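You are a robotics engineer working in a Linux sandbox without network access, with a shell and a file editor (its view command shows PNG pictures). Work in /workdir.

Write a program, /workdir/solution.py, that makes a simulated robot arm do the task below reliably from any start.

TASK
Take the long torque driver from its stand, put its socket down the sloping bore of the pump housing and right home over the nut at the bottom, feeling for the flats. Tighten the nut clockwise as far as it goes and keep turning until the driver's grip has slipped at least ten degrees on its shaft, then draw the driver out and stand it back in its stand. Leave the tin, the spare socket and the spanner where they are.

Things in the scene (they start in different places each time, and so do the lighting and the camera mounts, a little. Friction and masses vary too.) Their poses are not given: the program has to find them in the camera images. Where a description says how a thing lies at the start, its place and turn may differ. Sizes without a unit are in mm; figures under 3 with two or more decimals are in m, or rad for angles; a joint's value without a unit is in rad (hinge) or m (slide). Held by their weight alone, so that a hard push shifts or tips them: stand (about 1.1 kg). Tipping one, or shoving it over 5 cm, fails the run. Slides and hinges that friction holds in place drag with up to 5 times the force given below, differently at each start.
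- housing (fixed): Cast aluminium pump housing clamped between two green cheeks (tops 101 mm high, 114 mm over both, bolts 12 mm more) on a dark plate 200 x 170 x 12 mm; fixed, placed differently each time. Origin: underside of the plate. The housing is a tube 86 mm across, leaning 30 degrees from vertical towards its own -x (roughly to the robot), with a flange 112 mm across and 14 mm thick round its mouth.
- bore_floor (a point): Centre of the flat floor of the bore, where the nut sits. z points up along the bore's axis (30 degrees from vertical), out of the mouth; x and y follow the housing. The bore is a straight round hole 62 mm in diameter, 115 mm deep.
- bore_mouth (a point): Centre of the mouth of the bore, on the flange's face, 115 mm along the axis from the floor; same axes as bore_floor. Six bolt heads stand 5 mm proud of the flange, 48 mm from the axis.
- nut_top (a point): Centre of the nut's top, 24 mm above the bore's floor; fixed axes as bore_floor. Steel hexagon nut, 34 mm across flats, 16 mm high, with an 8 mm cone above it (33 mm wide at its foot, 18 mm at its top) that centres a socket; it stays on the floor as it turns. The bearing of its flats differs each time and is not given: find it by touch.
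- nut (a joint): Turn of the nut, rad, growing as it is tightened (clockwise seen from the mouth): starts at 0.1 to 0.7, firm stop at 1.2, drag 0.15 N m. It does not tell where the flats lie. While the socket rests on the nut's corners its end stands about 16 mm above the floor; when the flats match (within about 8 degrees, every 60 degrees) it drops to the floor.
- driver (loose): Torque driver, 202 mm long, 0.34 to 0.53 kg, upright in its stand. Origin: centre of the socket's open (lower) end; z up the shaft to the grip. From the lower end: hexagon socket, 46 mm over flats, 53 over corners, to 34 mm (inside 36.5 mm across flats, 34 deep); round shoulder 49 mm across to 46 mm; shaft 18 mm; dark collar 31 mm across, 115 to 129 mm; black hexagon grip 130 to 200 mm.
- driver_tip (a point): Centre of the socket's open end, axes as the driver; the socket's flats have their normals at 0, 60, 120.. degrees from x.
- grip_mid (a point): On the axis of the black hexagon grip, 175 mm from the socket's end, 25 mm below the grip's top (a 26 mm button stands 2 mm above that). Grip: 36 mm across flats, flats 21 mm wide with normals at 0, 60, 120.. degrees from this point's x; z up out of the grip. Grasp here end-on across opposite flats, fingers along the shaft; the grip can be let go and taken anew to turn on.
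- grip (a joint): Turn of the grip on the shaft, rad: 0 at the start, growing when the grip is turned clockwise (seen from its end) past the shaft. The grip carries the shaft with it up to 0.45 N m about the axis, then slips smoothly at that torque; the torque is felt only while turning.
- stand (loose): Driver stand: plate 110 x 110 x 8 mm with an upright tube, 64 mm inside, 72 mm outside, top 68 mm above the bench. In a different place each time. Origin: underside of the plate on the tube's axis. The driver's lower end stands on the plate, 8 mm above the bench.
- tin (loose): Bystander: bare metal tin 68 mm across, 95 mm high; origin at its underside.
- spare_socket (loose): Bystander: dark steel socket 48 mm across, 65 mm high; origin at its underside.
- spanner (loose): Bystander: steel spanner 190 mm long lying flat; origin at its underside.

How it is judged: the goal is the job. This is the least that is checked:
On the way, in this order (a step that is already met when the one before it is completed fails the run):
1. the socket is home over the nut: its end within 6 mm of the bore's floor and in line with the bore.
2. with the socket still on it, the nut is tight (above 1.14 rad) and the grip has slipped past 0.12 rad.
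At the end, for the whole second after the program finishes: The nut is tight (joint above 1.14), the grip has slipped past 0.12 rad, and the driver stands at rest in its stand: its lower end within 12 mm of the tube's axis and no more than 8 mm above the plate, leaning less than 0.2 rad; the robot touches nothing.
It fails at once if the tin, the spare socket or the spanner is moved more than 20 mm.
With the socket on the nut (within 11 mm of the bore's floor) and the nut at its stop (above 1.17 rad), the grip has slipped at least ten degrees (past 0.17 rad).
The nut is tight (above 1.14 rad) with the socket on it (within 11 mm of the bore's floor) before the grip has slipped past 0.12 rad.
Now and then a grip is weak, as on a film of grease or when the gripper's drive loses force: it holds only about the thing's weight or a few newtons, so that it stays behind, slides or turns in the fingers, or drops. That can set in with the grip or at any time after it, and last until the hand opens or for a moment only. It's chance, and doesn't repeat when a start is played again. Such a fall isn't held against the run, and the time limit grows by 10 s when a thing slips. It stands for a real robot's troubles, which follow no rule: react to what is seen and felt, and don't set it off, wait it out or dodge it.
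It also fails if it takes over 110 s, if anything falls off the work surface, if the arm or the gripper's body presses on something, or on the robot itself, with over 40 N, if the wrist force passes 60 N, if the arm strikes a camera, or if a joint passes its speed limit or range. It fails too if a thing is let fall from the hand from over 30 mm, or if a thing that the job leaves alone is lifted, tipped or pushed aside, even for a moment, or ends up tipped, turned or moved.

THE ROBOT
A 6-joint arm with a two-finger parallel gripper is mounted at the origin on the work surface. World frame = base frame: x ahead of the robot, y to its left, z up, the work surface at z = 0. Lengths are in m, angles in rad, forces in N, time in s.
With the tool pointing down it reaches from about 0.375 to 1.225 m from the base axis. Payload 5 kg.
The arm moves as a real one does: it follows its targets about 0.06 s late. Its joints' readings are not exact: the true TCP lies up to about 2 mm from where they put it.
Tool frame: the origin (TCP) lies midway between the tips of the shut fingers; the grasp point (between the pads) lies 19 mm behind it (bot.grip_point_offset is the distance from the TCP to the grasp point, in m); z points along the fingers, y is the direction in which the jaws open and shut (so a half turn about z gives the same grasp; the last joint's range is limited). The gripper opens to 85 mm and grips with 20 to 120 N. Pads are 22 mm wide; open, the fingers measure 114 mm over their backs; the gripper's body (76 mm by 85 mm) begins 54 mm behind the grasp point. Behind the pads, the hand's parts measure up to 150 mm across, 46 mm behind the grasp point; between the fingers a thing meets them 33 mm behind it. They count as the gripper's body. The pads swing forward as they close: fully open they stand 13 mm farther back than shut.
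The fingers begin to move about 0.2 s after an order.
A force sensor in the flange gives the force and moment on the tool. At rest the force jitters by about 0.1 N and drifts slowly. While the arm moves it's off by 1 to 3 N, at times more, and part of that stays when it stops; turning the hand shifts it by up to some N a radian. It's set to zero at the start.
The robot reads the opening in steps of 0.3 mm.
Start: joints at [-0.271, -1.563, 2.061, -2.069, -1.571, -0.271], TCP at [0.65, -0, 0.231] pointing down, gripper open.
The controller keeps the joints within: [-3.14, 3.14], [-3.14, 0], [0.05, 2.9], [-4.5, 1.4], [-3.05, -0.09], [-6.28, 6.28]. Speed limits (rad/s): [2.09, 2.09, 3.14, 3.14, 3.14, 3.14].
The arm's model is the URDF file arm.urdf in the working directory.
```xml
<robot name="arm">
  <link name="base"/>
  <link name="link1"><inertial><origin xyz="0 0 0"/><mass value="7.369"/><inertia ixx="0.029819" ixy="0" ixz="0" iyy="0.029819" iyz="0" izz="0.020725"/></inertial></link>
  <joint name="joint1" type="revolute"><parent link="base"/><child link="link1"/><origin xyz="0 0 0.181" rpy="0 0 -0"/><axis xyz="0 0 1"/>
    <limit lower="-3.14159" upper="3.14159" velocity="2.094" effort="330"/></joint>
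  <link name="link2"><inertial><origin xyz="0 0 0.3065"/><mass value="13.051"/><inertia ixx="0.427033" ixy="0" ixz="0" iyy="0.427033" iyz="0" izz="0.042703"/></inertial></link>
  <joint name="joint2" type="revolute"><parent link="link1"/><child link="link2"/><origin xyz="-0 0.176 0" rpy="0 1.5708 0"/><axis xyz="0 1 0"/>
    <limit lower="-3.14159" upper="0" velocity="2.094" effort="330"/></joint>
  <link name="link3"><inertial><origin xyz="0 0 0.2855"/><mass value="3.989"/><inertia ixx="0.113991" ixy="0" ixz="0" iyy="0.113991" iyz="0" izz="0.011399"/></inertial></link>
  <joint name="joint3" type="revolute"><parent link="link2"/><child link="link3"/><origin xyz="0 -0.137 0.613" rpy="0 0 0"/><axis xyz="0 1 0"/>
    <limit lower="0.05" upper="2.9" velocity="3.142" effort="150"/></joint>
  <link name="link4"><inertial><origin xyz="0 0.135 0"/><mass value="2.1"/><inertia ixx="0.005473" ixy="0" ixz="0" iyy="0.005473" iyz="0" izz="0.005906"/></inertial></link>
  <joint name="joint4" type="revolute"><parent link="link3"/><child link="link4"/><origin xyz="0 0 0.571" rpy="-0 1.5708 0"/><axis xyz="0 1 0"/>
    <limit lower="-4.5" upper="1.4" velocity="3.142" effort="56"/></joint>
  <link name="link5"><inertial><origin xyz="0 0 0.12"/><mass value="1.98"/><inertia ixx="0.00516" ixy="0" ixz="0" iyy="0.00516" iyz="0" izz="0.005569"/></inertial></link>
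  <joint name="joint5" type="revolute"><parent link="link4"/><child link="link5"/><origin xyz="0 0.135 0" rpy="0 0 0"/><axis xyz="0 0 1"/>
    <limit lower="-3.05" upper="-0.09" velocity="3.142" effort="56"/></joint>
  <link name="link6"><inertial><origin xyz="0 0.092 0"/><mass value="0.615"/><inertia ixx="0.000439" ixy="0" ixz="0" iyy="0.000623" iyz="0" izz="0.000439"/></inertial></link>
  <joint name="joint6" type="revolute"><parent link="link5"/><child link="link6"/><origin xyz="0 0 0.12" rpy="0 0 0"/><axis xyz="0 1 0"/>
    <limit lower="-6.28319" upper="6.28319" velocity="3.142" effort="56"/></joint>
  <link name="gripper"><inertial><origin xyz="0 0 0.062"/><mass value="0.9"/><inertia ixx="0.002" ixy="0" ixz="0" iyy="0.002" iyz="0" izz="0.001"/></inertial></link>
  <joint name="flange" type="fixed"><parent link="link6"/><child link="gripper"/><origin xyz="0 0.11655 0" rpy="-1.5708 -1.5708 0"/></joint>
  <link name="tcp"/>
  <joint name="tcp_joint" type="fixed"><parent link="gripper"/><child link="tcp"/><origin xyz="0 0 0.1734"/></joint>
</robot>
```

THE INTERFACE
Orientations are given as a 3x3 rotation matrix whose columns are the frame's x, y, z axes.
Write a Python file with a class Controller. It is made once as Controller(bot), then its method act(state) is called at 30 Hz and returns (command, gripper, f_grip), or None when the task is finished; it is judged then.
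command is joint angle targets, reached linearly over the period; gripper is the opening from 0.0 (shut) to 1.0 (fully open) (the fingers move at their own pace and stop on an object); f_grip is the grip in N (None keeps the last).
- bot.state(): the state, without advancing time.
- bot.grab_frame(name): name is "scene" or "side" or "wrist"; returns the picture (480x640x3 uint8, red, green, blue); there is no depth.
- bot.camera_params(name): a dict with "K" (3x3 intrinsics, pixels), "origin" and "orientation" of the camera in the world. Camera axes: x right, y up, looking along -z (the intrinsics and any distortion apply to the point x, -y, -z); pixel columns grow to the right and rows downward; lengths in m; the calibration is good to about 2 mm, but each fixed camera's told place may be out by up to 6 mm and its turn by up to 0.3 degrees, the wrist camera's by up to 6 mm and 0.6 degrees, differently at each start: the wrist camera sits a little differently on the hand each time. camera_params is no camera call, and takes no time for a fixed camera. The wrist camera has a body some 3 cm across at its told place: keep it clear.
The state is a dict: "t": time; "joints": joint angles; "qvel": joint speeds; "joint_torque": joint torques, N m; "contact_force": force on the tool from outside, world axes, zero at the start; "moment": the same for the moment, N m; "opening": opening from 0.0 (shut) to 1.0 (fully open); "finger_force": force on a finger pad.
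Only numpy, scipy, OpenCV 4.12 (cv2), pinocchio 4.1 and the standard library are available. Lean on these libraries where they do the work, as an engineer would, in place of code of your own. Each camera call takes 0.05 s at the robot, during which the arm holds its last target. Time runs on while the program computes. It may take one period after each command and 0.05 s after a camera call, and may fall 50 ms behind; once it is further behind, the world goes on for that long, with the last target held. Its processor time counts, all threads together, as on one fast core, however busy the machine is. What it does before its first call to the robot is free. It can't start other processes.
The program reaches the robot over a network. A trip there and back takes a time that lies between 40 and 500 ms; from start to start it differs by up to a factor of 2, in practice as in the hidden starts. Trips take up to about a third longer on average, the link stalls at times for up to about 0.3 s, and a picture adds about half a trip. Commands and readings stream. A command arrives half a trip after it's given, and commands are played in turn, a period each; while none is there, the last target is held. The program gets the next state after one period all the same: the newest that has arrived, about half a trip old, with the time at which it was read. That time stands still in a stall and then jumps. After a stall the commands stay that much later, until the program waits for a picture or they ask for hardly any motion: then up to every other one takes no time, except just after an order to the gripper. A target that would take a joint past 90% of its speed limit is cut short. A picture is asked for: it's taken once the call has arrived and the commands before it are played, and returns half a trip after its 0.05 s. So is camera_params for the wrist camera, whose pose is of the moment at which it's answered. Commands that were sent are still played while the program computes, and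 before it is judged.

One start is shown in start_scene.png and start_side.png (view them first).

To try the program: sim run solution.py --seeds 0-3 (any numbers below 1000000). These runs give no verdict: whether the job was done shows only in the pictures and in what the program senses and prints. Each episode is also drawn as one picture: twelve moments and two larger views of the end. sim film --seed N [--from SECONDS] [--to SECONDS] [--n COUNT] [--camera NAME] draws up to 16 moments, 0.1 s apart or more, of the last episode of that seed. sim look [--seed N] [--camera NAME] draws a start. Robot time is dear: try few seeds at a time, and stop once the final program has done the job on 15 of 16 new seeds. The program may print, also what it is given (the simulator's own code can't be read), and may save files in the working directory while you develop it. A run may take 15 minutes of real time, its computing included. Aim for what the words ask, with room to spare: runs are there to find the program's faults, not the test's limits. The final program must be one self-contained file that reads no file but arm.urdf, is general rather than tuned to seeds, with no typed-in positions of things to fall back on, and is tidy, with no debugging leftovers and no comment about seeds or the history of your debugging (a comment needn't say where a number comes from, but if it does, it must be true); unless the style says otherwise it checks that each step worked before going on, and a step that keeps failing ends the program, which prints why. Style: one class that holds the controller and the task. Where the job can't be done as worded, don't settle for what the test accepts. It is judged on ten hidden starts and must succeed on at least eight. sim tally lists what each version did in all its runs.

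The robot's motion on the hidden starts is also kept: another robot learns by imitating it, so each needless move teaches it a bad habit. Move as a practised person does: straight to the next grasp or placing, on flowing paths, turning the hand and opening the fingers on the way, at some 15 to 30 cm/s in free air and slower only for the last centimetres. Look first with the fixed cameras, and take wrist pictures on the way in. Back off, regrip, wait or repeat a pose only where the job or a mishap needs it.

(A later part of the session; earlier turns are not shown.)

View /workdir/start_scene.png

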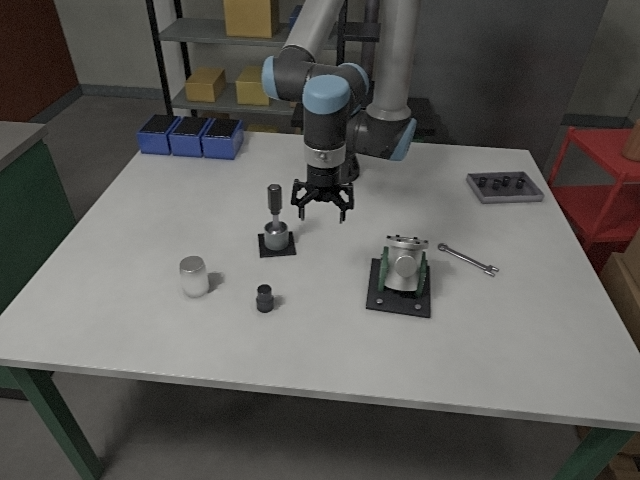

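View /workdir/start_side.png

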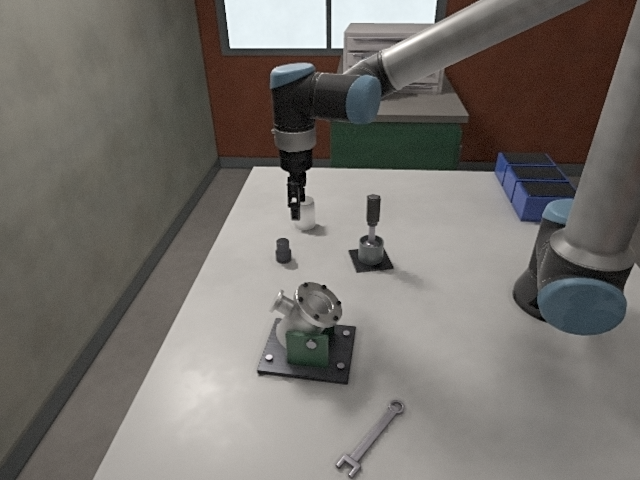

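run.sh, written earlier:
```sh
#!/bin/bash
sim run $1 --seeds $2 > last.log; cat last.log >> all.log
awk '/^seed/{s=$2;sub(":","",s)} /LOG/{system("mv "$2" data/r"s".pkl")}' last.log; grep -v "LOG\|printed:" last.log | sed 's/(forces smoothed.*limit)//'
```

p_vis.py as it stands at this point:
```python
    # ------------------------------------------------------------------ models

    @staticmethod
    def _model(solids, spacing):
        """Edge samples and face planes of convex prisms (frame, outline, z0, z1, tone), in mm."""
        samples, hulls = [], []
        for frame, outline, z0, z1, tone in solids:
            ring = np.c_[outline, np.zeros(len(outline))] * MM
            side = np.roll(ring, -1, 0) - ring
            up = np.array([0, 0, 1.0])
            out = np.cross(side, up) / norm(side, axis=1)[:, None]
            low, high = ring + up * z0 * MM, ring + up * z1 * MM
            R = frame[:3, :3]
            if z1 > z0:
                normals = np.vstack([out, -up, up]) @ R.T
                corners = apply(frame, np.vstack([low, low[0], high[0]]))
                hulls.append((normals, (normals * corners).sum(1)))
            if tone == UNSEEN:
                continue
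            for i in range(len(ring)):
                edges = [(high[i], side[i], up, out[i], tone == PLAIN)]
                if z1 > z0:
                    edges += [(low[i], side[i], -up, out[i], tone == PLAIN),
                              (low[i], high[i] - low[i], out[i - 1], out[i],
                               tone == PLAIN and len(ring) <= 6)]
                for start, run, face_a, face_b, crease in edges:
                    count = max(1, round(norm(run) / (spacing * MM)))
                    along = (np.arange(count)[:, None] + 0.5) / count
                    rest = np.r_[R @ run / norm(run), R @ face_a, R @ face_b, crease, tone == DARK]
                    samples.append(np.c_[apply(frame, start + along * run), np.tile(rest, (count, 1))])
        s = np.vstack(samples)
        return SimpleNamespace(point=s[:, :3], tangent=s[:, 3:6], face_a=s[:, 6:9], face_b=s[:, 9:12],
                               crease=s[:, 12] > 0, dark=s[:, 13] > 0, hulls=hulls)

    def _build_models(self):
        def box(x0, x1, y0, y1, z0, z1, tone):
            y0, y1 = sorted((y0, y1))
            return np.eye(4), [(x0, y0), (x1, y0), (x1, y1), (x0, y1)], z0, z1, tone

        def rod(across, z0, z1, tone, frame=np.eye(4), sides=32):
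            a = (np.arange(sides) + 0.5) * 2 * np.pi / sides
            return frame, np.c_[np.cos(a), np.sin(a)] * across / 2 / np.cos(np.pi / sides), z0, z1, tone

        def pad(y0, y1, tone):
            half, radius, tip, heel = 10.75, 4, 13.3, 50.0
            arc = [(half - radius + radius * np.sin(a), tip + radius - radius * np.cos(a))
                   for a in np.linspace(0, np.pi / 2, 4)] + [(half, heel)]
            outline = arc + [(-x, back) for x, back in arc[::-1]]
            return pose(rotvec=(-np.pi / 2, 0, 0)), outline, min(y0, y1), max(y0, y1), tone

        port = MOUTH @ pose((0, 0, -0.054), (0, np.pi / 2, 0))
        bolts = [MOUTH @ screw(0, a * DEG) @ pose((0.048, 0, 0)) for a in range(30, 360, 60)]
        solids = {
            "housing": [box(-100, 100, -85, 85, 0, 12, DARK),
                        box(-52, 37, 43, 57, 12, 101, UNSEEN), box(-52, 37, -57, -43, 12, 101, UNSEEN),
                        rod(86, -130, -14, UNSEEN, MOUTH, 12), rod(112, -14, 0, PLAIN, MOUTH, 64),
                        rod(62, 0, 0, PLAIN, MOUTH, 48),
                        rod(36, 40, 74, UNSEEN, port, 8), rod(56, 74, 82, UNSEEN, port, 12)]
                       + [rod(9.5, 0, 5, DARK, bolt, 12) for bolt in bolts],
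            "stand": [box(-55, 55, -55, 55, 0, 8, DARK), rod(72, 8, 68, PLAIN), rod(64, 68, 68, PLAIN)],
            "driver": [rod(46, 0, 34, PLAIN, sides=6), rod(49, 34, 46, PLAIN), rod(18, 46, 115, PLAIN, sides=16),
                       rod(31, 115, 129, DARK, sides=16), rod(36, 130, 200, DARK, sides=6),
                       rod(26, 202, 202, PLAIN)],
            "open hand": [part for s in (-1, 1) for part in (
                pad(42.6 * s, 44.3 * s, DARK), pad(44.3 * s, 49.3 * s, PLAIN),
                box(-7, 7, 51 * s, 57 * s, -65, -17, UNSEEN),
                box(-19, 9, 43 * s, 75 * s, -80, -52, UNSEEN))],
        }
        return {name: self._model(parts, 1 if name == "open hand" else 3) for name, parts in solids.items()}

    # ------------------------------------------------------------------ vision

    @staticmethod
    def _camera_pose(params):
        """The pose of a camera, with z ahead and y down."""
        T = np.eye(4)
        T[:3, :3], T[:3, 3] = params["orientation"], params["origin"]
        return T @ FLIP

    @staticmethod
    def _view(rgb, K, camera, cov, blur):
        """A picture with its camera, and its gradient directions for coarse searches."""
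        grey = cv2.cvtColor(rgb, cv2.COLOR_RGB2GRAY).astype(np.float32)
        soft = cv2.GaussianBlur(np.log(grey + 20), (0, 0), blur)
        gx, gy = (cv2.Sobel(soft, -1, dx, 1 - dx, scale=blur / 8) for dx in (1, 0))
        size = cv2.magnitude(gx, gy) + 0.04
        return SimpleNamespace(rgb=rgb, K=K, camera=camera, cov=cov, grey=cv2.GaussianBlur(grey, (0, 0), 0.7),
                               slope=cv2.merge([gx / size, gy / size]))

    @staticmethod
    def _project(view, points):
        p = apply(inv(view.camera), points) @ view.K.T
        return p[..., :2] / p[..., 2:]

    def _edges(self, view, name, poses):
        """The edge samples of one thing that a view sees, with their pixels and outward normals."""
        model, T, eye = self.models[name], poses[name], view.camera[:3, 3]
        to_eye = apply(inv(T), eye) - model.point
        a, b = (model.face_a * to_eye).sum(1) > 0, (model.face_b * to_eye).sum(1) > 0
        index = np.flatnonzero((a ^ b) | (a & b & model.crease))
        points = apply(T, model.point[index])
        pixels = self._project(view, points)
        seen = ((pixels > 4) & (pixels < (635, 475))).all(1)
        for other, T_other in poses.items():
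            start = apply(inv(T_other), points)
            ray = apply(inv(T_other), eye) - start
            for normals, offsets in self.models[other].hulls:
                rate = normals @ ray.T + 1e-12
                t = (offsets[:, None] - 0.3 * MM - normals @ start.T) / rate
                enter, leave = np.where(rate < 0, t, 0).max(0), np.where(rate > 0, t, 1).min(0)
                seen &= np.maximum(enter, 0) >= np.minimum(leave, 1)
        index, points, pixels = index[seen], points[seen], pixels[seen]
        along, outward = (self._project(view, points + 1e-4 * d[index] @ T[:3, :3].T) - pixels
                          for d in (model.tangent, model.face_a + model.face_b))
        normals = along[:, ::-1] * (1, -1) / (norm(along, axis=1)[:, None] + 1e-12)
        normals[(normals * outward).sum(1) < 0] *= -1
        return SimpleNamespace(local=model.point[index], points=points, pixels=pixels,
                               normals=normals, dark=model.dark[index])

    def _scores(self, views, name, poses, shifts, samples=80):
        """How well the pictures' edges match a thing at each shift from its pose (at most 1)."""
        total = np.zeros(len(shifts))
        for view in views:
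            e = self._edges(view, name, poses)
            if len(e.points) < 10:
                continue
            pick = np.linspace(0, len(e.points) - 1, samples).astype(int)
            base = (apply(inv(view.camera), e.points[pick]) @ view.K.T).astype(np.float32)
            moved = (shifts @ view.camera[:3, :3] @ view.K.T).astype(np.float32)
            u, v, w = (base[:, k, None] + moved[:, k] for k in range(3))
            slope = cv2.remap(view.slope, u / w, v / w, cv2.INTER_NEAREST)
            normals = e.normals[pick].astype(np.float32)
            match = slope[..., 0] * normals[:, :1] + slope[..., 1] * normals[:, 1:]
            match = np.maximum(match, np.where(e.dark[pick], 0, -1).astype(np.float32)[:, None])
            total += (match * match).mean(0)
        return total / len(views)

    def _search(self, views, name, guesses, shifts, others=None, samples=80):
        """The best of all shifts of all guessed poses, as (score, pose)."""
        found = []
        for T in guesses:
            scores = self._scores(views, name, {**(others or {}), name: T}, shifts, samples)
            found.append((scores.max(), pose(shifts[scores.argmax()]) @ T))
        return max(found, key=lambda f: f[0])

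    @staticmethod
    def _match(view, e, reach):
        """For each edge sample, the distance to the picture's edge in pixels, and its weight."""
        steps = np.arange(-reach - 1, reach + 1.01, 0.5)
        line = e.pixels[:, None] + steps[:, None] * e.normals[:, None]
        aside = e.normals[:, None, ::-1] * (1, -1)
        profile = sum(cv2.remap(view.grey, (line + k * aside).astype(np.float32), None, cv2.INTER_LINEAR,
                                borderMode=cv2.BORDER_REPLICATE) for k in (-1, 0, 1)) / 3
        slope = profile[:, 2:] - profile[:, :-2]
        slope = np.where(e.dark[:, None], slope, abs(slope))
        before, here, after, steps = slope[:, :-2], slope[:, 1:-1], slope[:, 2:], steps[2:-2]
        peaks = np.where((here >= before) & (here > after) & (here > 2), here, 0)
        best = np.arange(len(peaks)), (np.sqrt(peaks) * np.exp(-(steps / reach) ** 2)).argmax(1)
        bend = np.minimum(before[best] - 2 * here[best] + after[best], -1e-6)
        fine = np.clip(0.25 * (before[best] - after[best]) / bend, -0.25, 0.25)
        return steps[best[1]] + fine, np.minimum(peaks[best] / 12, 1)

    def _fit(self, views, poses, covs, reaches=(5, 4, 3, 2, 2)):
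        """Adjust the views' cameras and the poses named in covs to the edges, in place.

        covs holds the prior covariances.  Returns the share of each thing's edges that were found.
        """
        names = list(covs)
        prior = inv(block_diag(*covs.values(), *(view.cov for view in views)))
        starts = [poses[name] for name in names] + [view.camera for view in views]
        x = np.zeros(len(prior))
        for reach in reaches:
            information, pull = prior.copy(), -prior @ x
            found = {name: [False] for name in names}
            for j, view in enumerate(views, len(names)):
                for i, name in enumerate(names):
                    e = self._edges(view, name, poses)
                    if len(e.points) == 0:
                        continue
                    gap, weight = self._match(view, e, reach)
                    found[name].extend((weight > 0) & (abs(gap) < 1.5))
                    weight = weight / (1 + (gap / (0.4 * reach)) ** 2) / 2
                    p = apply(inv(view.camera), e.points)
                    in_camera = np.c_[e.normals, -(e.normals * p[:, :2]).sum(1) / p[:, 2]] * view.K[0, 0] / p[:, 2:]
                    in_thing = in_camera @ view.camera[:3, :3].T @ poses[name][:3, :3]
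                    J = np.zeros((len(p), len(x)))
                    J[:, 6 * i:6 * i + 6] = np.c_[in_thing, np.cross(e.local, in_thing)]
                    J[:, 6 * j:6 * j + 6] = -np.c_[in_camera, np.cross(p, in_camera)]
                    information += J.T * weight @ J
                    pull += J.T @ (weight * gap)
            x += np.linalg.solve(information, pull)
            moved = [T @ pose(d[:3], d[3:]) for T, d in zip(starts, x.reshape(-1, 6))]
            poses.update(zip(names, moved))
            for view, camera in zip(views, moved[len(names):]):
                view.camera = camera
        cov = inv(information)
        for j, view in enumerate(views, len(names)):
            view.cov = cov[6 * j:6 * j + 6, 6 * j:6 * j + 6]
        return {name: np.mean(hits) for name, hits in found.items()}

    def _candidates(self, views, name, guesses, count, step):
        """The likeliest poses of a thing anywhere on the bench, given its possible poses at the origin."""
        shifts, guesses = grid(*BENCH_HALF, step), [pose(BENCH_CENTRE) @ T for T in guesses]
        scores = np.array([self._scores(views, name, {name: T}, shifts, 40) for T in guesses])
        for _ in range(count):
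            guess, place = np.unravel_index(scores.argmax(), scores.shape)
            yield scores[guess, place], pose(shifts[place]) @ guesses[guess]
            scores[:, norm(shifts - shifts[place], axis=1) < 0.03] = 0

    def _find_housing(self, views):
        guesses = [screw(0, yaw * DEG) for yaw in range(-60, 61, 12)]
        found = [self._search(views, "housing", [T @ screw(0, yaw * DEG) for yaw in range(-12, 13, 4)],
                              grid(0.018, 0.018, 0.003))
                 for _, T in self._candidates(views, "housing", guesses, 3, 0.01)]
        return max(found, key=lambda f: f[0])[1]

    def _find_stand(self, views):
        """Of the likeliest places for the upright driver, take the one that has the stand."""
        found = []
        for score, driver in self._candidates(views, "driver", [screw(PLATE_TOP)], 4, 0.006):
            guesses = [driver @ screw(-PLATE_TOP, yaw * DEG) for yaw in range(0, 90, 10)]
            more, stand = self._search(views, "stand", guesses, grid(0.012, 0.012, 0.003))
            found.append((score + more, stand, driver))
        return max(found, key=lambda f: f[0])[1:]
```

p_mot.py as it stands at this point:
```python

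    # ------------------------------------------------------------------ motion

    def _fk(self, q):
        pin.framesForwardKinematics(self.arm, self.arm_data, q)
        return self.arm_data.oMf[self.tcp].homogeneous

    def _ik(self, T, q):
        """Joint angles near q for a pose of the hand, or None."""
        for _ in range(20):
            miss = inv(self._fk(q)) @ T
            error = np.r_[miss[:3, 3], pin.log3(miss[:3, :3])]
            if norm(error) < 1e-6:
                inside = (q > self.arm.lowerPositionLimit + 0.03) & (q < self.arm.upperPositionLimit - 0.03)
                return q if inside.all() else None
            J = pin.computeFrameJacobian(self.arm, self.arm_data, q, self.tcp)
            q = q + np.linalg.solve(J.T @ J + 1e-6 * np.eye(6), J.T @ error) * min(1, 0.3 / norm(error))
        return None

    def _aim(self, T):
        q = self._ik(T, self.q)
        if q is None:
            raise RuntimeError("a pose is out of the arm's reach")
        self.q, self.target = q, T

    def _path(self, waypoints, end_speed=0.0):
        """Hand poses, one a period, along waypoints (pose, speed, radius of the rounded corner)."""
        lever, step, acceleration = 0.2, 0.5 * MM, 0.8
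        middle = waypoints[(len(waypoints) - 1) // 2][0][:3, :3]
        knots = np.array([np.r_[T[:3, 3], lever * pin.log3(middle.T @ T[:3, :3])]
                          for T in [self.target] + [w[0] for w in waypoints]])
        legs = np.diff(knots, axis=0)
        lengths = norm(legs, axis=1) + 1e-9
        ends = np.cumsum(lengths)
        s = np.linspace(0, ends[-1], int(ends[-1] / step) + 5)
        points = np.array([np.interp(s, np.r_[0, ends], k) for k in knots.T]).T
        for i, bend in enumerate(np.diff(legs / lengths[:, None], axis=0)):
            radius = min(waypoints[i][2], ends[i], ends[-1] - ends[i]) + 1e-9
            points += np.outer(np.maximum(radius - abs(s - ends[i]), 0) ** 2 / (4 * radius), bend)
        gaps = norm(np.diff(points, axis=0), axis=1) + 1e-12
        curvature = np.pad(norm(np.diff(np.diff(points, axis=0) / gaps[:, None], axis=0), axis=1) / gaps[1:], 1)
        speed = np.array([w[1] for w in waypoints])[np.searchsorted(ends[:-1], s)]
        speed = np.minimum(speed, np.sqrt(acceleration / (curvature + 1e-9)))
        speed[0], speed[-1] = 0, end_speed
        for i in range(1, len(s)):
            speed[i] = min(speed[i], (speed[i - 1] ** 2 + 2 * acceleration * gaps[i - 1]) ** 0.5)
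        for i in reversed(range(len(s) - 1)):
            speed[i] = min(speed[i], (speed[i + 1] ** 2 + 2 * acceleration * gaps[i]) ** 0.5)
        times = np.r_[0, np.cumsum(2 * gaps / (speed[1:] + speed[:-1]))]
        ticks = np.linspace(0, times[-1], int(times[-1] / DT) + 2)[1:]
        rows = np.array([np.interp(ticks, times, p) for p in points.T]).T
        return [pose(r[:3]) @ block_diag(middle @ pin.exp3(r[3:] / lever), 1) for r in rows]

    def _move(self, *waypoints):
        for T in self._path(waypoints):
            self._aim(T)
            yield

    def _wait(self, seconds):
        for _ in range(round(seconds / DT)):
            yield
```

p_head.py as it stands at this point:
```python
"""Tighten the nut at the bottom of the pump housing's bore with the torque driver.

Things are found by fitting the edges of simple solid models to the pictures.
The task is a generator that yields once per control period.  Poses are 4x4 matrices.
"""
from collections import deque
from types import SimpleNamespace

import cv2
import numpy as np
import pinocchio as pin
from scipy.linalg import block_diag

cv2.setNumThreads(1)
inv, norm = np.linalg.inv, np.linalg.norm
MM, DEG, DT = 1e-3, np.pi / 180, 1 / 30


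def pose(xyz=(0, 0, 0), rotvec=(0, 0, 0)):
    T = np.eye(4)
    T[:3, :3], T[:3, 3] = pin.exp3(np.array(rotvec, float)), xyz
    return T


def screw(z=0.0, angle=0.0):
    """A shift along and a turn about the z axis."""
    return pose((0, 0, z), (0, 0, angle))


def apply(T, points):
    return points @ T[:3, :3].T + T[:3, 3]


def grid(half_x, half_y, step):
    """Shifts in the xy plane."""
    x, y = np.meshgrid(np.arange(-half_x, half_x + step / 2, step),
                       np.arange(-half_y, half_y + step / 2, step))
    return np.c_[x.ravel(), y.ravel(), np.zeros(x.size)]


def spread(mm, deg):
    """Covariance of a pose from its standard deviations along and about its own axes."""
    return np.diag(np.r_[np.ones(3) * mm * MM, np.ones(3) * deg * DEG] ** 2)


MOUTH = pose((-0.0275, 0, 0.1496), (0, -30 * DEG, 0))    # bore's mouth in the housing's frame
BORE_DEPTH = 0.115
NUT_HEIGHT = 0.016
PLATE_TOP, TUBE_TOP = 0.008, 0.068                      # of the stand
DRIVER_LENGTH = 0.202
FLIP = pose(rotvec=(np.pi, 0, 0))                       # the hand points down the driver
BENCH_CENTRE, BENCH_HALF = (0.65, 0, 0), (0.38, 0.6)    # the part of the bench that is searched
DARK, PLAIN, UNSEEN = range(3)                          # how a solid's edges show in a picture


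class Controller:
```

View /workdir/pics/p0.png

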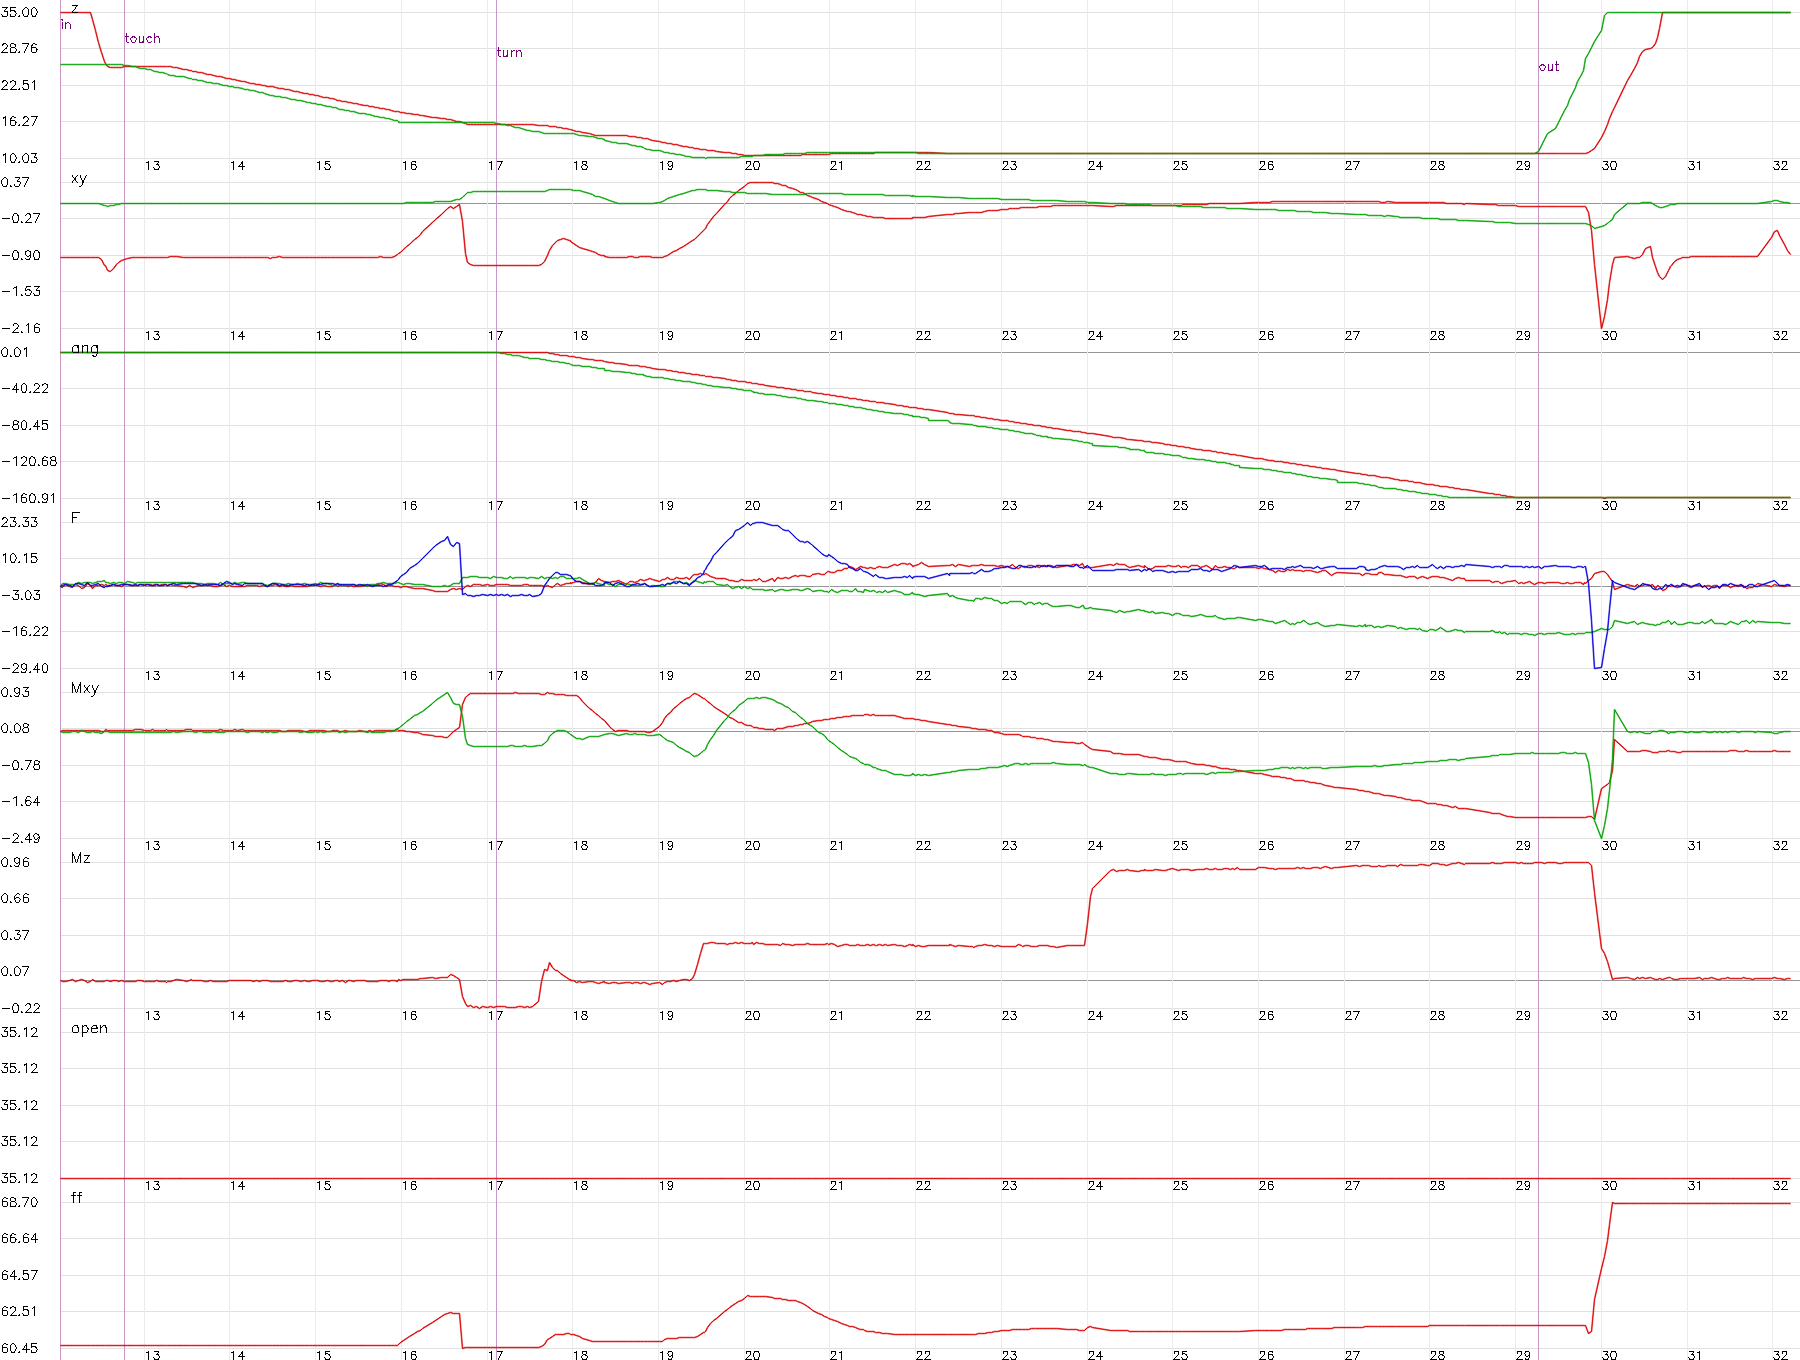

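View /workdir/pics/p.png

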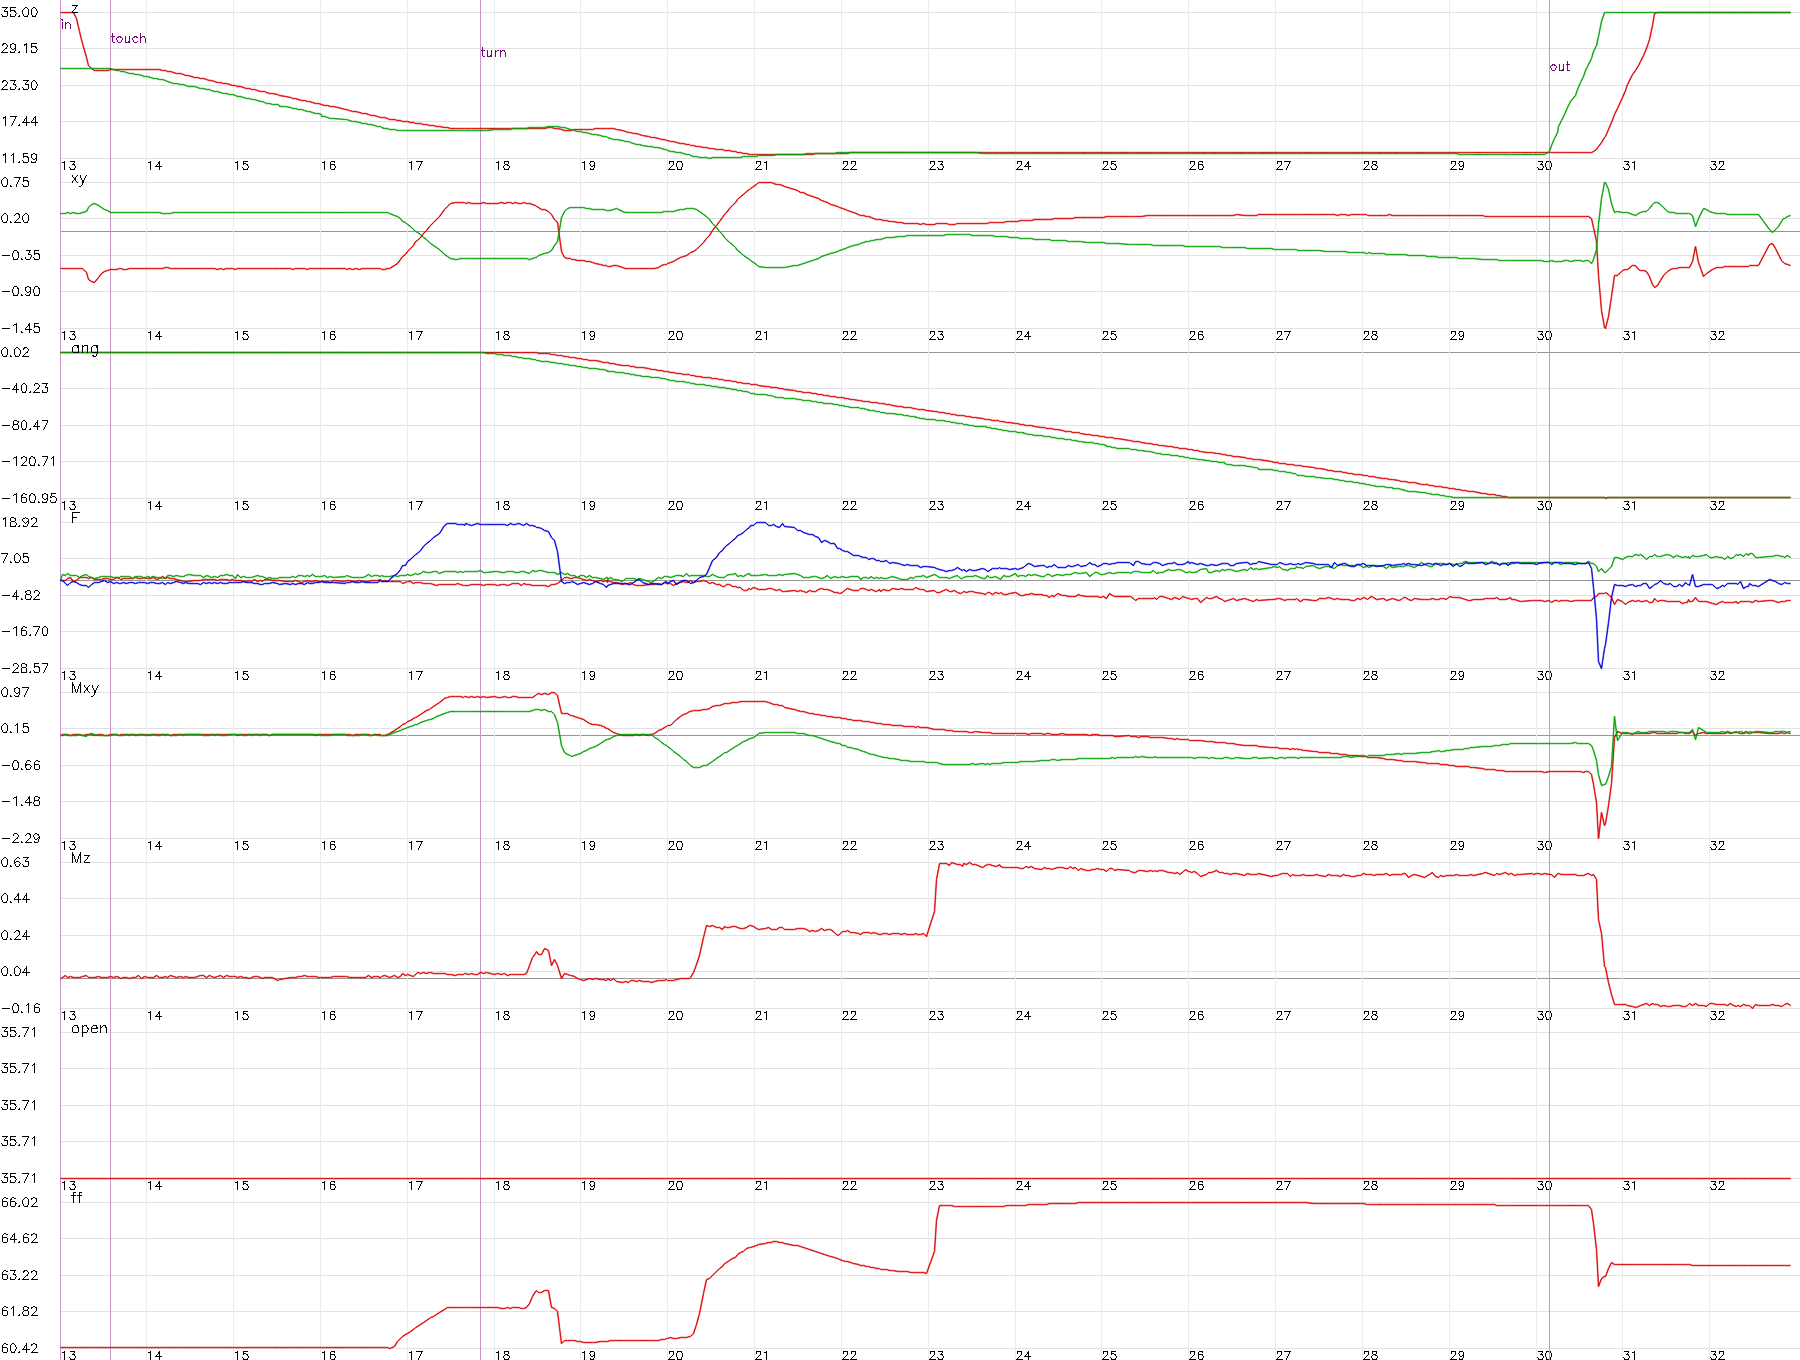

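```bash
cd /workdir; python3 - <<'E'
s=open('p_vis.py').read()
s=s.replace("rod(46, 0, 34, PLAIN, sides=6)","rod(48, 0, 34, UNSEEN, sides=12)").replace("rod(36, 130, 200, DARK","rod(35.7, 131, 199, DARK")
open('p_vis.py','w').write(s)
s=open('p_mot.py').read()
s=s.replace("def _path(self, waypoints, end_speed=0.0):","def _path(self, start, waypoints, end_speed):").replace("[self.target] + [w","[start] + [w").replace('"""Hand poses, one','"""Poses, one')
s=s.replace('''    def _move(self, *waypoints):
        for T in self._path(waypoints):
            self._aim(T)
            yield
''','''    def _move(self, *waypoints, hold=np.eye(4), end_speed=0.0):
        """Move the hand along waypoints, or the driver if the hand's hold on it is given."""
        for T in self._path(self.target @ inv(hold), waypoints, end_speed):
            self._aim(T @ hold)
            yield

    @staticmethod
    def _least_turn(T, near, step=1e-6):
        """T turned about its own z axis, by a multiple of step, to be most like the pose near."""
        R = T[:3, :3].T @ near[:3, :3]
        return T @ screw(0, step * round(np.arctan2(R[1, 0] - R[0, 1], R[0, 0] + R[1, 1]) / step))

    def _until(self, condition, seconds):
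        for _ in range(round(seconds / DT)):
            if condition():
                return True
            yield
        return False
''')
open('p_mot.py','w').write(s)
s=open('p_head.py').read()
s=s.replace("DRIVER_LENGTH = 0.202\n",'''GRIP_WIDTH, JAW_SPAN = 0.036, 0.085
GRASP_AT, LOOK_AT = 0.160, 0.245                        # the TCP's distance from the socket's end
SQUEEZE = 80.0                                          # N
STIFFNESS, HAND_STIFFNESS = 10e3, 14e3                  # N/m along the driver: in all, and beyond the joints
''')
open('p_head.py','w').write(s)
E
cat > p_task.py <<'E'
    def __init__(self, bot):
        self.bot = bot
        self.arm = pin.buildModelFromUrdf("arm.urdf")
        self.arm_data, self.tcp = self.arm.createData(), self.arm.getFrameId("tcp")
        self.models = self._build_models()
        self.state = bot.state()
        self.q = np.array(self.state["joints"])
        self.target = self._fk(self.q)      # commanded pose of the hand
        self.opening = 1.0                  # commanded opening
        self.wrenches = deque(maxlen=10)    # the latest readings of force and moment
        self.poses = {}                     # housing, stand and driver in the world
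        self.hold = None                    # the hand in the driver's frame
        self.grip_width = None
        self.tight = False
        self.task = self._task()

    def act(self, state):
        if state["t"] != self.state["t"] or not self.wrenches:
            self.wrenches.append((state["contact_force"], state["moment"]))
        self.state = state
        try:
            next(self.task)
        except StopIteration:
            return None
        except RuntimeError as reason:
            self._say(f"giving up: {reason}")
            return None
        return self.q, self.opening, SQUEEZE

    def _say(self, text):
        print(f"{self.state['t']:5.1f} s  {text}")

    # ------------------------------------------------------------------ task

    def _task(self):
        self._survey()
        yield from self._take()
        trouble = yield from self._watch_grip(self._work())
        if trouble:
            self._say(trouble)
            yield from self._wait(1.5)
            for n in ("scene","side"): self._fixed_view(n)
            yield from self._wrist_view()
            return
        yield from self._let_go()
        yield from self._look_at_driver(0.15)
        print(inv(self.poses['stand'])@self.poses['driver'][:,3]*1e3)
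        self._say("done")

    def _watch_grip(self, steps):
        """Run steps while the driver stays firm in the fingers.  Returns what went wrong, if anything."""
        while True:
            change = self.state["opening"] * JAW_SPAN - self.grip_width
            if change < -3 * MM:
                return "the driver slid out of the fingers"
            if change > 1.5 * MM:
                return "the driver turned in the fingers"
            try:
                next(steps)
            except StopIteration as end:
                return end.value
            yield

    def _work(self):
        """With the driver in hand: what is left of the job.  Returns what went wrong, if anything."""
        for step in (self._carry_to_bore, self._seat, self._tighten, self._carry_to_stand, self._set_down):
            trouble = yield from step()
            if trouble:
                return trouble

    def _take(self):
        """Look at the driver from in front of its grip, then grasp it end-on across two flats."""
        self.opening = 1.0
        yield from self._move((self._least_turn(self.poses["driver"] @ screw(LOOK_AT) @ FLIP, self.target), 0.28, 0))
        yield from self._look_at_driver(0.15)
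        grasp = self._least_turn(self.poses["driver"] @ screw(GRASP_AT, 30 * DEG) @ FLIP, self.target, 60 * DEG)
        self.opening = 0.65
        yield from self._move((grasp @ screw(-0.04), 0.22, 0.025), (grasp, 0.12, 0))
        yield from self._close()

    def _close(self):
        self.opening = 0.0
        firm = yield from self._until(lambda: abs(self.state["opening"] * JAW_SPAN - GRIP_WIDTH) < 1.6 * MM
                                      and self.state["finger_force"] > SQUEEZE / 2, 2.0)
        self.grip_width = self.state["opening"] * JAW_SPAN
        self.hold = inv(self.poses["driver"]) @ self.target
        print('firm',firm,self.grip_width)
        return firm

    def _held(self):
        """The commanded pose of the driver."""
        return self.target @ inv(self.hold)

    def _carry_to_bore(self):
        driver = self._held()
        mouth = self._least_turn(self.poses["housing"] @ MOUTH, driver)
        yield from self._move((driver @ screw(0.06), 0.15, 0), (driver @ screw(0.17), 0.28, 0.085),
                              (mouth @ screw(0.075), 0.28, 0.04), (mouth @ screw(0.035), 0.2, 0), hold=self.hold)
        if not (yield from self._look_past_driver("housing")):
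            return "the driver is not seen in the hand"
        floor = self._least_turn(self.poses["housing"] @ MOUTH @ screw(-BORE_DEPTH), self._held())
        yield from self._move((floor @ screw(BORE_DEPTH + 0.012), 0.12, 0.01), (floor @ screw(0.03), 0.1, 0),
                              (floor @ screw(NUT_HEIGHT + 0.003), 0.03, 0), hold=self.hold, end_speed=0.008)
        self._tare(floor)

    def _tare(self, frame):
        """Measure from now on along and about frame's z axis, taking the present load as zero."""
        self.frame, self.zero = frame, np.median(self.wrenches, axis=0)

    def _feel(self):
        """The driver's measured height and clockwise turn in the working frame, its thrust and torque."""
        thrust, torque = (np.mean(list(self.wrenches)[-3:], axis=0) - self.zero) @ self.frame[:3, 2]
        height, turn = self._height_and_turn(self._fk(self.state["joints"]))
        return height + thrust / HAND_STIFFNESS, turn, thrust, torque

    def _height_and_turn(self, hand):
        T = inv(self.frame) @ hand @ inv(self.hold)
        return T[2, 3], (np.arctan2(-T[1, 0], T[0, 0]) + 1) % (2 * np.pi) - 1

    def _nudge(self, height, speed, turn, rate):
        """Take one period's step towards a height and a turn in the working frame.  True once there."""
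        now = np.array(self._height_and_turn(self.target))
        left, limit = (height, turn) - now, np.array([speed, rate]) * DT
        new = now + np.clip(left, -limit, limit)
        self._aim(self.frame @ screw(new[0], -new[1]) @ self.hold)
        return (abs(left) <= limit).all()

    def _seat(self):
        """Press the socket lightly on the nut, turn it until the flats match, and push it home."""
        turn = self._height_and_turn(self.target)[1]
        corners, searching = None, False
        for _ in range(round(20 / DT)):
            height, felt_turn, thrust, torque = self._feel()
            if thrust > 5 and height < 4 * MM:
                self.home = height
                self._say(f'home {height*1e3:.1f} corners {corners}')
                return None
            if thrust > 6 and not searching:
                corners, searching = height, True
                self._say(f'touch {height*1e3:.1f}')
            elif thrust < 3 and searching:
                searching, turn = False, felt_turn + 9 * DEG
                self._say(f'drop {felt_turn/DEG:.1f}')
            if searching:
                self._nudge(height - 12 / STIFFNESS, 0.004, 150 * DEG, 0.3)
            elif height < (corners or NUT_HEIGHT - 1.5 * MM) - 2 * MM and thrust < 2.5:
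                self._nudge(min(0, height - 2 * MM), 0.015, turn, 0.3)
            else:
                self._nudge(min(NUT_HEIGHT - MM, height - 2.2 * MM), 0.008, turn, 0.3)
            yield
        return "the socket did not go home"

    def _tighten(self):
        """Turn clockwise until the torque has stepped up from the nut's drag to the grip's slip, and on."""
        start = self._height_and_turn(self.target)[1]
        end, stop, log = start + 1.1 + 40 * DEG, None, []
        for _ in range(round(10 / DT)):
            _, turn, _, torque = self._feel()
            log.append((turn, torque))
            drag = [m for a, m in log if 4 * DEG < turn - a < 10 * DEG]
            if stop is None and len(drag) > 1 and min(drag) > 0.11 and np.ptp(drag) < 0.08 and torque > max(0.38, max(drag) + 0.15):
                stop, end = turn, max(turn + 25 * DEG, self._height_and_turn(self.target)[1])
                self._say(f'stop {(stop-start)/DEG:.0f} {drag[0]:.2f}')
            if self._nudge(self.home - 3 / STIFFNESS, 0.006, end, 0.55) and turn > end - 8 * DEG:
                self.tight = torque > 0.35
                self._say(f'slip {torque:.2f}')
                break
            yield
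        return None if self.tight else "the grip was not felt to slip"

    def _carry_to_stand(self):
        slack = self._held() @ screw(0, 9 * DEG)
        stand = self._least_turn(self.poses["stand"], slack)
        yield from self._move((slack, 0.12, 0.004), (slack @ screw(0.02), 0.05, 0), (slack @ screw(BORE_DEPTH), 0.15, 0),
                              (slack @ screw(BORE_DEPTH + 0.075), 0.25, 0.05),
                              (stand @ screw(0.18), 0.28, 0.07), (stand @ screw(TUBE_TOP + 0.04), 0.2, 0), hold=self.hold)
        if not (yield from self._look_past_driver("stand")):
            return "the driver is not seen in the hand"

    def _set_down(self):
        plate = self._least_turn(self.poses["stand"] @ screw(PLATE_TOP), self._held())
        yield from self._move((plate @ screw(0.075), 0.15, 0.01), (plate @ screw(0.012), 0.12, 0),
                              (plate @ screw(0.003), 0.03, 0), hold=self.hold, end_speed=0.008)
        self._tare(plate)
        for _ in range(round(6 / DT)):
            height, _, thrust, _ = self._feel()
            if thrust > 3:
                self._say(f'down {height*1e3:.1f}')
                self.poses["driver"] = plate
                while not self._nudge(height - 3 / STIFFNESS, 0.01, 0, 0.3):
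                    yield
                return None if height < 8 * MM else "the driver stopped short of the stand's plate"
            self._nudge(min(-0.7 * MM, height - 1.8 * MM), 0.008, 0, 0.3)
            yield
        return "the stand's plate was not felt"

    def _let_go(self):
        self.opening = 1.0
        if not (yield from self._until(lambda: self.state["opening"] > 0.55, 3.0)):
            raise RuntimeError("the hand does not open")
        yield from self._move((self.target @ screw(GRASP_AT - LOOK_AT), 0.2, 0))

    # ------------------------------------------------------------------ looking

    def _fixed_view(self, name):
        params = self.bot.camera_params(name)
        return self._view(self.bot.grab_frame(name), params["K"], self._camera_pose(params), spread(3, 0.15), 2)

    def _wrist_view(self):
        yield from self._wait(0.2)
        return self._view(self.bot.grab_frame("wrist"), self.wrist_K, self.target @ self.mount, self.mount_cov, 2)

    def _survey(self):
        views = [self._fixed_view(name) for name in ("scene", "side")]
        params = self.bot.camera_params("wrist")
        self.wrist_K, self.mount = params["K"], inv(self.target) @ self._camera_pose(params)
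        self.mount_cov = spread(3, 0.3)
        self.poses["housing"] = self._find_housing(views)
        self.poses["stand"], self.poses["driver"] = self._find_stand(views)
        print(self._fit(views, self.poses, dict.fromkeys(self.poses, spread((10, 10, 0.05), (0.02, 0.02, 5)))))

    def _look_at_driver(self, lean):
        view = yield from self._wrist_view()
        hand = self.target
        _, seen = self._search([view], "open hand", [hand @ screw(z * MM) for z in range(-6, 7, 3)], grid(0.01, 0.01, 0.0007))
        view.camera = pose((hand - seen)[:3, 3]) @ view.camera
        poses = {"open hand": hand}
        shifts = grid(0.021, 0.021, 0.0012)
        guesses = [self.poses["driver"] @ screw(0, yaw * DEG) for yaw in range(0, 60, 5)]
        _, poses["driver"] = self._search([view], "driver", guesses, shifts, poses, 160)
        _, poses["stand"] = self._search([view], "stand", [self.poses["stand"]], shifts, poses, 160)
        print(self._fit([view], poses, {"open hand": spread(0.1, 0.05), "driver": spread((5, 5, 1), (lean, lean, 5)),
                                  "stand": spread((5, 5, 1), (0.15, 0.15, 5))}),(poses['stand']-self.poses['stand'])[:3,3]*1e3)
        self.mount, self.mount_cov = inv(hand) @ view.camera, view.cov
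        self.poses.update(driver=poses["driver"], stand=poses["stand"])

    def _look_past_driver(self, name):
        view = yield from self._wrist_view()
        poses = {"driver": self._held()}
        _, poses[name] = self._search([view], name, [self.poses[name]], grid(0.021, 0.021, 0.001), poses, 160)
        print(self._fit([view], poses, {name: spread((4, 4, 1.2), (0.1, 0.1, 0.4)), "driver": spread(1.5, 0.5)}),(poses[name]-self.poses[name])[:3,3]*1e3,(inv(self.target)@poses['driver'])[:3,3]*1e3)
        self.poses.update(poses)
        self.hold = inv(poses["driver"]) @ self.target
        return True

E
cat > mk.sh <<'E'
cat p_head.py p_task.py p_vis.py p_mot.py > solution.py; cat solution.py p_log.py > dev.py
E
sh mk.sh; ./run.sh dev.py 2-7
```

```text
seed 2: ran (24.47 s, 0.32 s of it while the program computed)
  peaks : {'wrist_N': 59.92, 'joint_speed': 0.47}
    {'housing': 0.9833333333333333, 'stand': 0.9869918699186991, 'driver': 0.9166666666666666}
    {'open hand': 0.9840425531914894, 'driver': 0.7391304347826086, 'stand': 0.9375} [ 3.19   0.964 -0.866]
    firm True 0.03600954332552694
    {'housing': 0.8976744186046511, 'driver': 0.6625} [ 6.025 -0.626 -1.152] [ -0.72   -0.004 159.057]
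     12.2 s  home 2.9 corners None
     14.1 s  stop 44 0.65
     14.6 s  slip 1.01
    {'stand': 0.9552238805970149, 'driver': 0.5941422594142259} [ 0.981 -0.129 -1.191] [ -1.193   0.411 159.55 ]
     20.6 s  down 1.9
    {'open hand': 0.9893617021276596, 'driver': 0.8309859154929577, 'stand': 0.9551724137931035} [-0.286  0.291 -0.732]
    [   2.246    0.12     9.964 1000.   ]
     22.4 s  done
seed 3: ran (26.86 s, 0.33 s of it while the program computed)
  peaks : {'wrist_N': 44.18, 'joint_speed': 0.33}
    {'housing': 0.9689265536723164, 'stand': 0.9728867623604466, 'driver': 0.9369627507163324}
    {'open hand': 0.9267015706806283, 'driver': 0.7619047619047619, 'stand': 0.9615384615384616} [ 6.405  7.171 -1.803]
    firm True 0.03511674473067916
    {'housing': 0.9365079365079365, 'driver': 0.710204081632653} [ 7.462  4.242 -2.417] [ -0.389  -0.24  161.171]
     13.6 s  home 1.8 corners None
     16.1 s  stop 56 0.67
     16.6 s  slip 0.93
    {'stand': 0.9365671641791045, 'driver': 0.6504065040650406} [ 1.042 -0.949 -0.172] [ -1.061  -0.436 161.12 ]
     22.9 s  down 1.2
    {'open hand': 0.9162303664921466, 'driver': 0.8357142857142857, 'stand': 0.9440559440559441} [-0.052  0.319 -0.563]
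    [   1.121    1.795    9.278 1000.   ]
     24.7 s  done
seed 4: ran (26.25 s, 0.35 s of it while the program computed)
  peaks : {'wrist_N': 51.82, 'joint_speed': 0.4}
    {'housing': 0.9601113172541744, 'stand': 0.9326923076923077, 'driver': 0.9365994236311239}
    {'open hand': 0.9039408866995073, 'driver': 0.7795275590551181, 'stand': 0.975609756097561} [ 4.069  6.367 -1.684]
    firm True 0.03511674473067916
    {'housing': 0.8997821350762527, 'driver': 0.6975806451612904} [ 7.648  5.    -1.779] [ -0.427  -0.437 162.055]
     10.9 s  touch 17.1
     12.2 s  drop 14.8
     13.8 s  home 1.6 corners 0.017112556843060466
     15.8 s  stop 49 0.28
     16.4 s  slip 0.98
    {'stand': 0.9705882352941176, 'driver': 0.6209677419354839} [ 1.962  0.037 -0.209] [ -0.787   0.141 161.425]
     22.5 s  down 1.3
    {'open hand': 0.8793103448275862, 'driver': 0.7898550724637681, 'stand': 0.9724137931034482} [-0.624  0.355 -0.563]
    [   1.731   -0.484    9.339 1000.   ]
     24.2 s  done
seed 5: ran (27.52 s, 0.33 s of it while the program computed)
  peaks : {'wrist_N': 49.01, 'joint_speed': 0.31}
    {'housing': 0.9824399260628466, 'stand': 0.9837662337662337, 'driver': 0.9197707736389685}
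    {'open hand': 0.9039408866995073, 'driver': 0.7803030303030303, 'stand': 0.9756944444444444} [ 4.804 12.857 -1.502]
    firm True 0.03541434426229509
    {'housing': 0.8978102189781022, 'driver': 0.680161943319838} [ 6.737  8.575 -2.073] [ -0.182   0.001 161.423]
     14.2 s  home 2.0 corners None
     16.3 s  stop 46 0.61
     16.8 s  slip 0.84
    {'stand': 0.9699248120300752, 'driver': 0.6558704453441295} [ 0.676 -1.241 -0.886] [ -0.782  -0.105 161.977]
     23.5 s  down 0.9
    {'open hand': 0.9113300492610837, 'driver': 0.7681159420289855, 'stand': 0.9681978798586572} [-0.393  0.759 -0.624]
    [   0.957    0.604    9.15  1000.   ]
     25.3 s  done
seed 6: ran (28.68 s, 0.33 s of it while the program computed)
  peaks : {'wrist_N': 49.52, 'joint_speed': 0.3}
    {'housing': 0.9787430683918669, 'stand': 0.985172981878089, 'driver': 0.9568965517241379}
    {'open hand': 0.9758713136729222, 'driver': 0.8970588235294118, 'stand': 0.9792387543252595} [ 1.479  4.334 -2.06 ]
    firm True 0.03541434426229509
    {'housing': 0.8498789346246973, 'driver': 0.6822033898305084} [ 4.848  2.509 -1.835] [  0.217  -0.594 160.457]
     12.4 s  touch 16.5
     12.9 s  drop 0.0
     13.0 s  touch 14.8
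     13.2 s  drop 2.7
     15.3 s  home 1.4 corners 0.01478650600330586
     17.4 s  stop 46 0.58
     17.9 s  slip 1.00
    {'stand': 0.9747292418772563, 'driver': 0.6554621848739496} [ 2.136 -0.668  0.192] [ -0.175  -0.139 160.226]
     24.4 s  down 1.2
    {'open hand': 0.9705093833780161, 'driver': 0.935251798561151, 'stand': 0.9656357388316151} [-0.693  0.743 -0.68 ]
    [   1.1     -0.595    9.19  1000.   ]
     26.3 s  done
seed 7: ran (29.09 s, 0.33 s of it while the program computed)
  peaks : {'wrist_N': 56.1, 'joint_speed': 0.32}
    {'housing': 0.9666975023126735, 'stand': 0.9921135646687698, 'driver': 0.9425287356321839}
    {'open hand': 0.974025974025974, 'driver': 0.8582089552238806, 'stand': 0.950530035335689} [ 5.578  1.801 -1.68 ]
    firm True 0.03541434426229509
    {'housing': 0.9207920792079208, 'driver': 0.689795918367347} [ 7.678 -0.368 -0.954] [ -0.232  -0.29  160.187]
     11.8 s  touch 16.5
     14.5 s  drop 37.0
     16.1 s  home 1.0 corners 0.01653579466866001
     18.4 s  stop 57 0.70
     19.0 s  slip 0.97
    {'stand': 0.9598540145985401, 'driver': 0.6775510204081633} [ 2.229 -0.756 -0.578] [  0.341  -0.176 160.564]
     25.3 s  down 1.1
    {'open hand': 0.9636363636363636, 'driver': 0.8071428571428572, 'stand': 0.9828178694158075} [-0.79   0.614 -0.668]
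    [   0.908   -0.695    9.394 1000.   ]
     27.0 s  done
seed 2 drawn, picture: /workdir/pics/film_16_2.png
seed 3 drawn, picture: /workdir/pics/film_16_3.png
seed 4 drawn, picture: /workdir/pics/film_16_4.png
seed 5 drawn, picture: /workdir/pics/film_16_5.png
seed 6 drawn, picture: /workdir/pics/film_16_6.png
seed 7 drawn, picture: /workdir/pics/film_16_7.png
6 run
```

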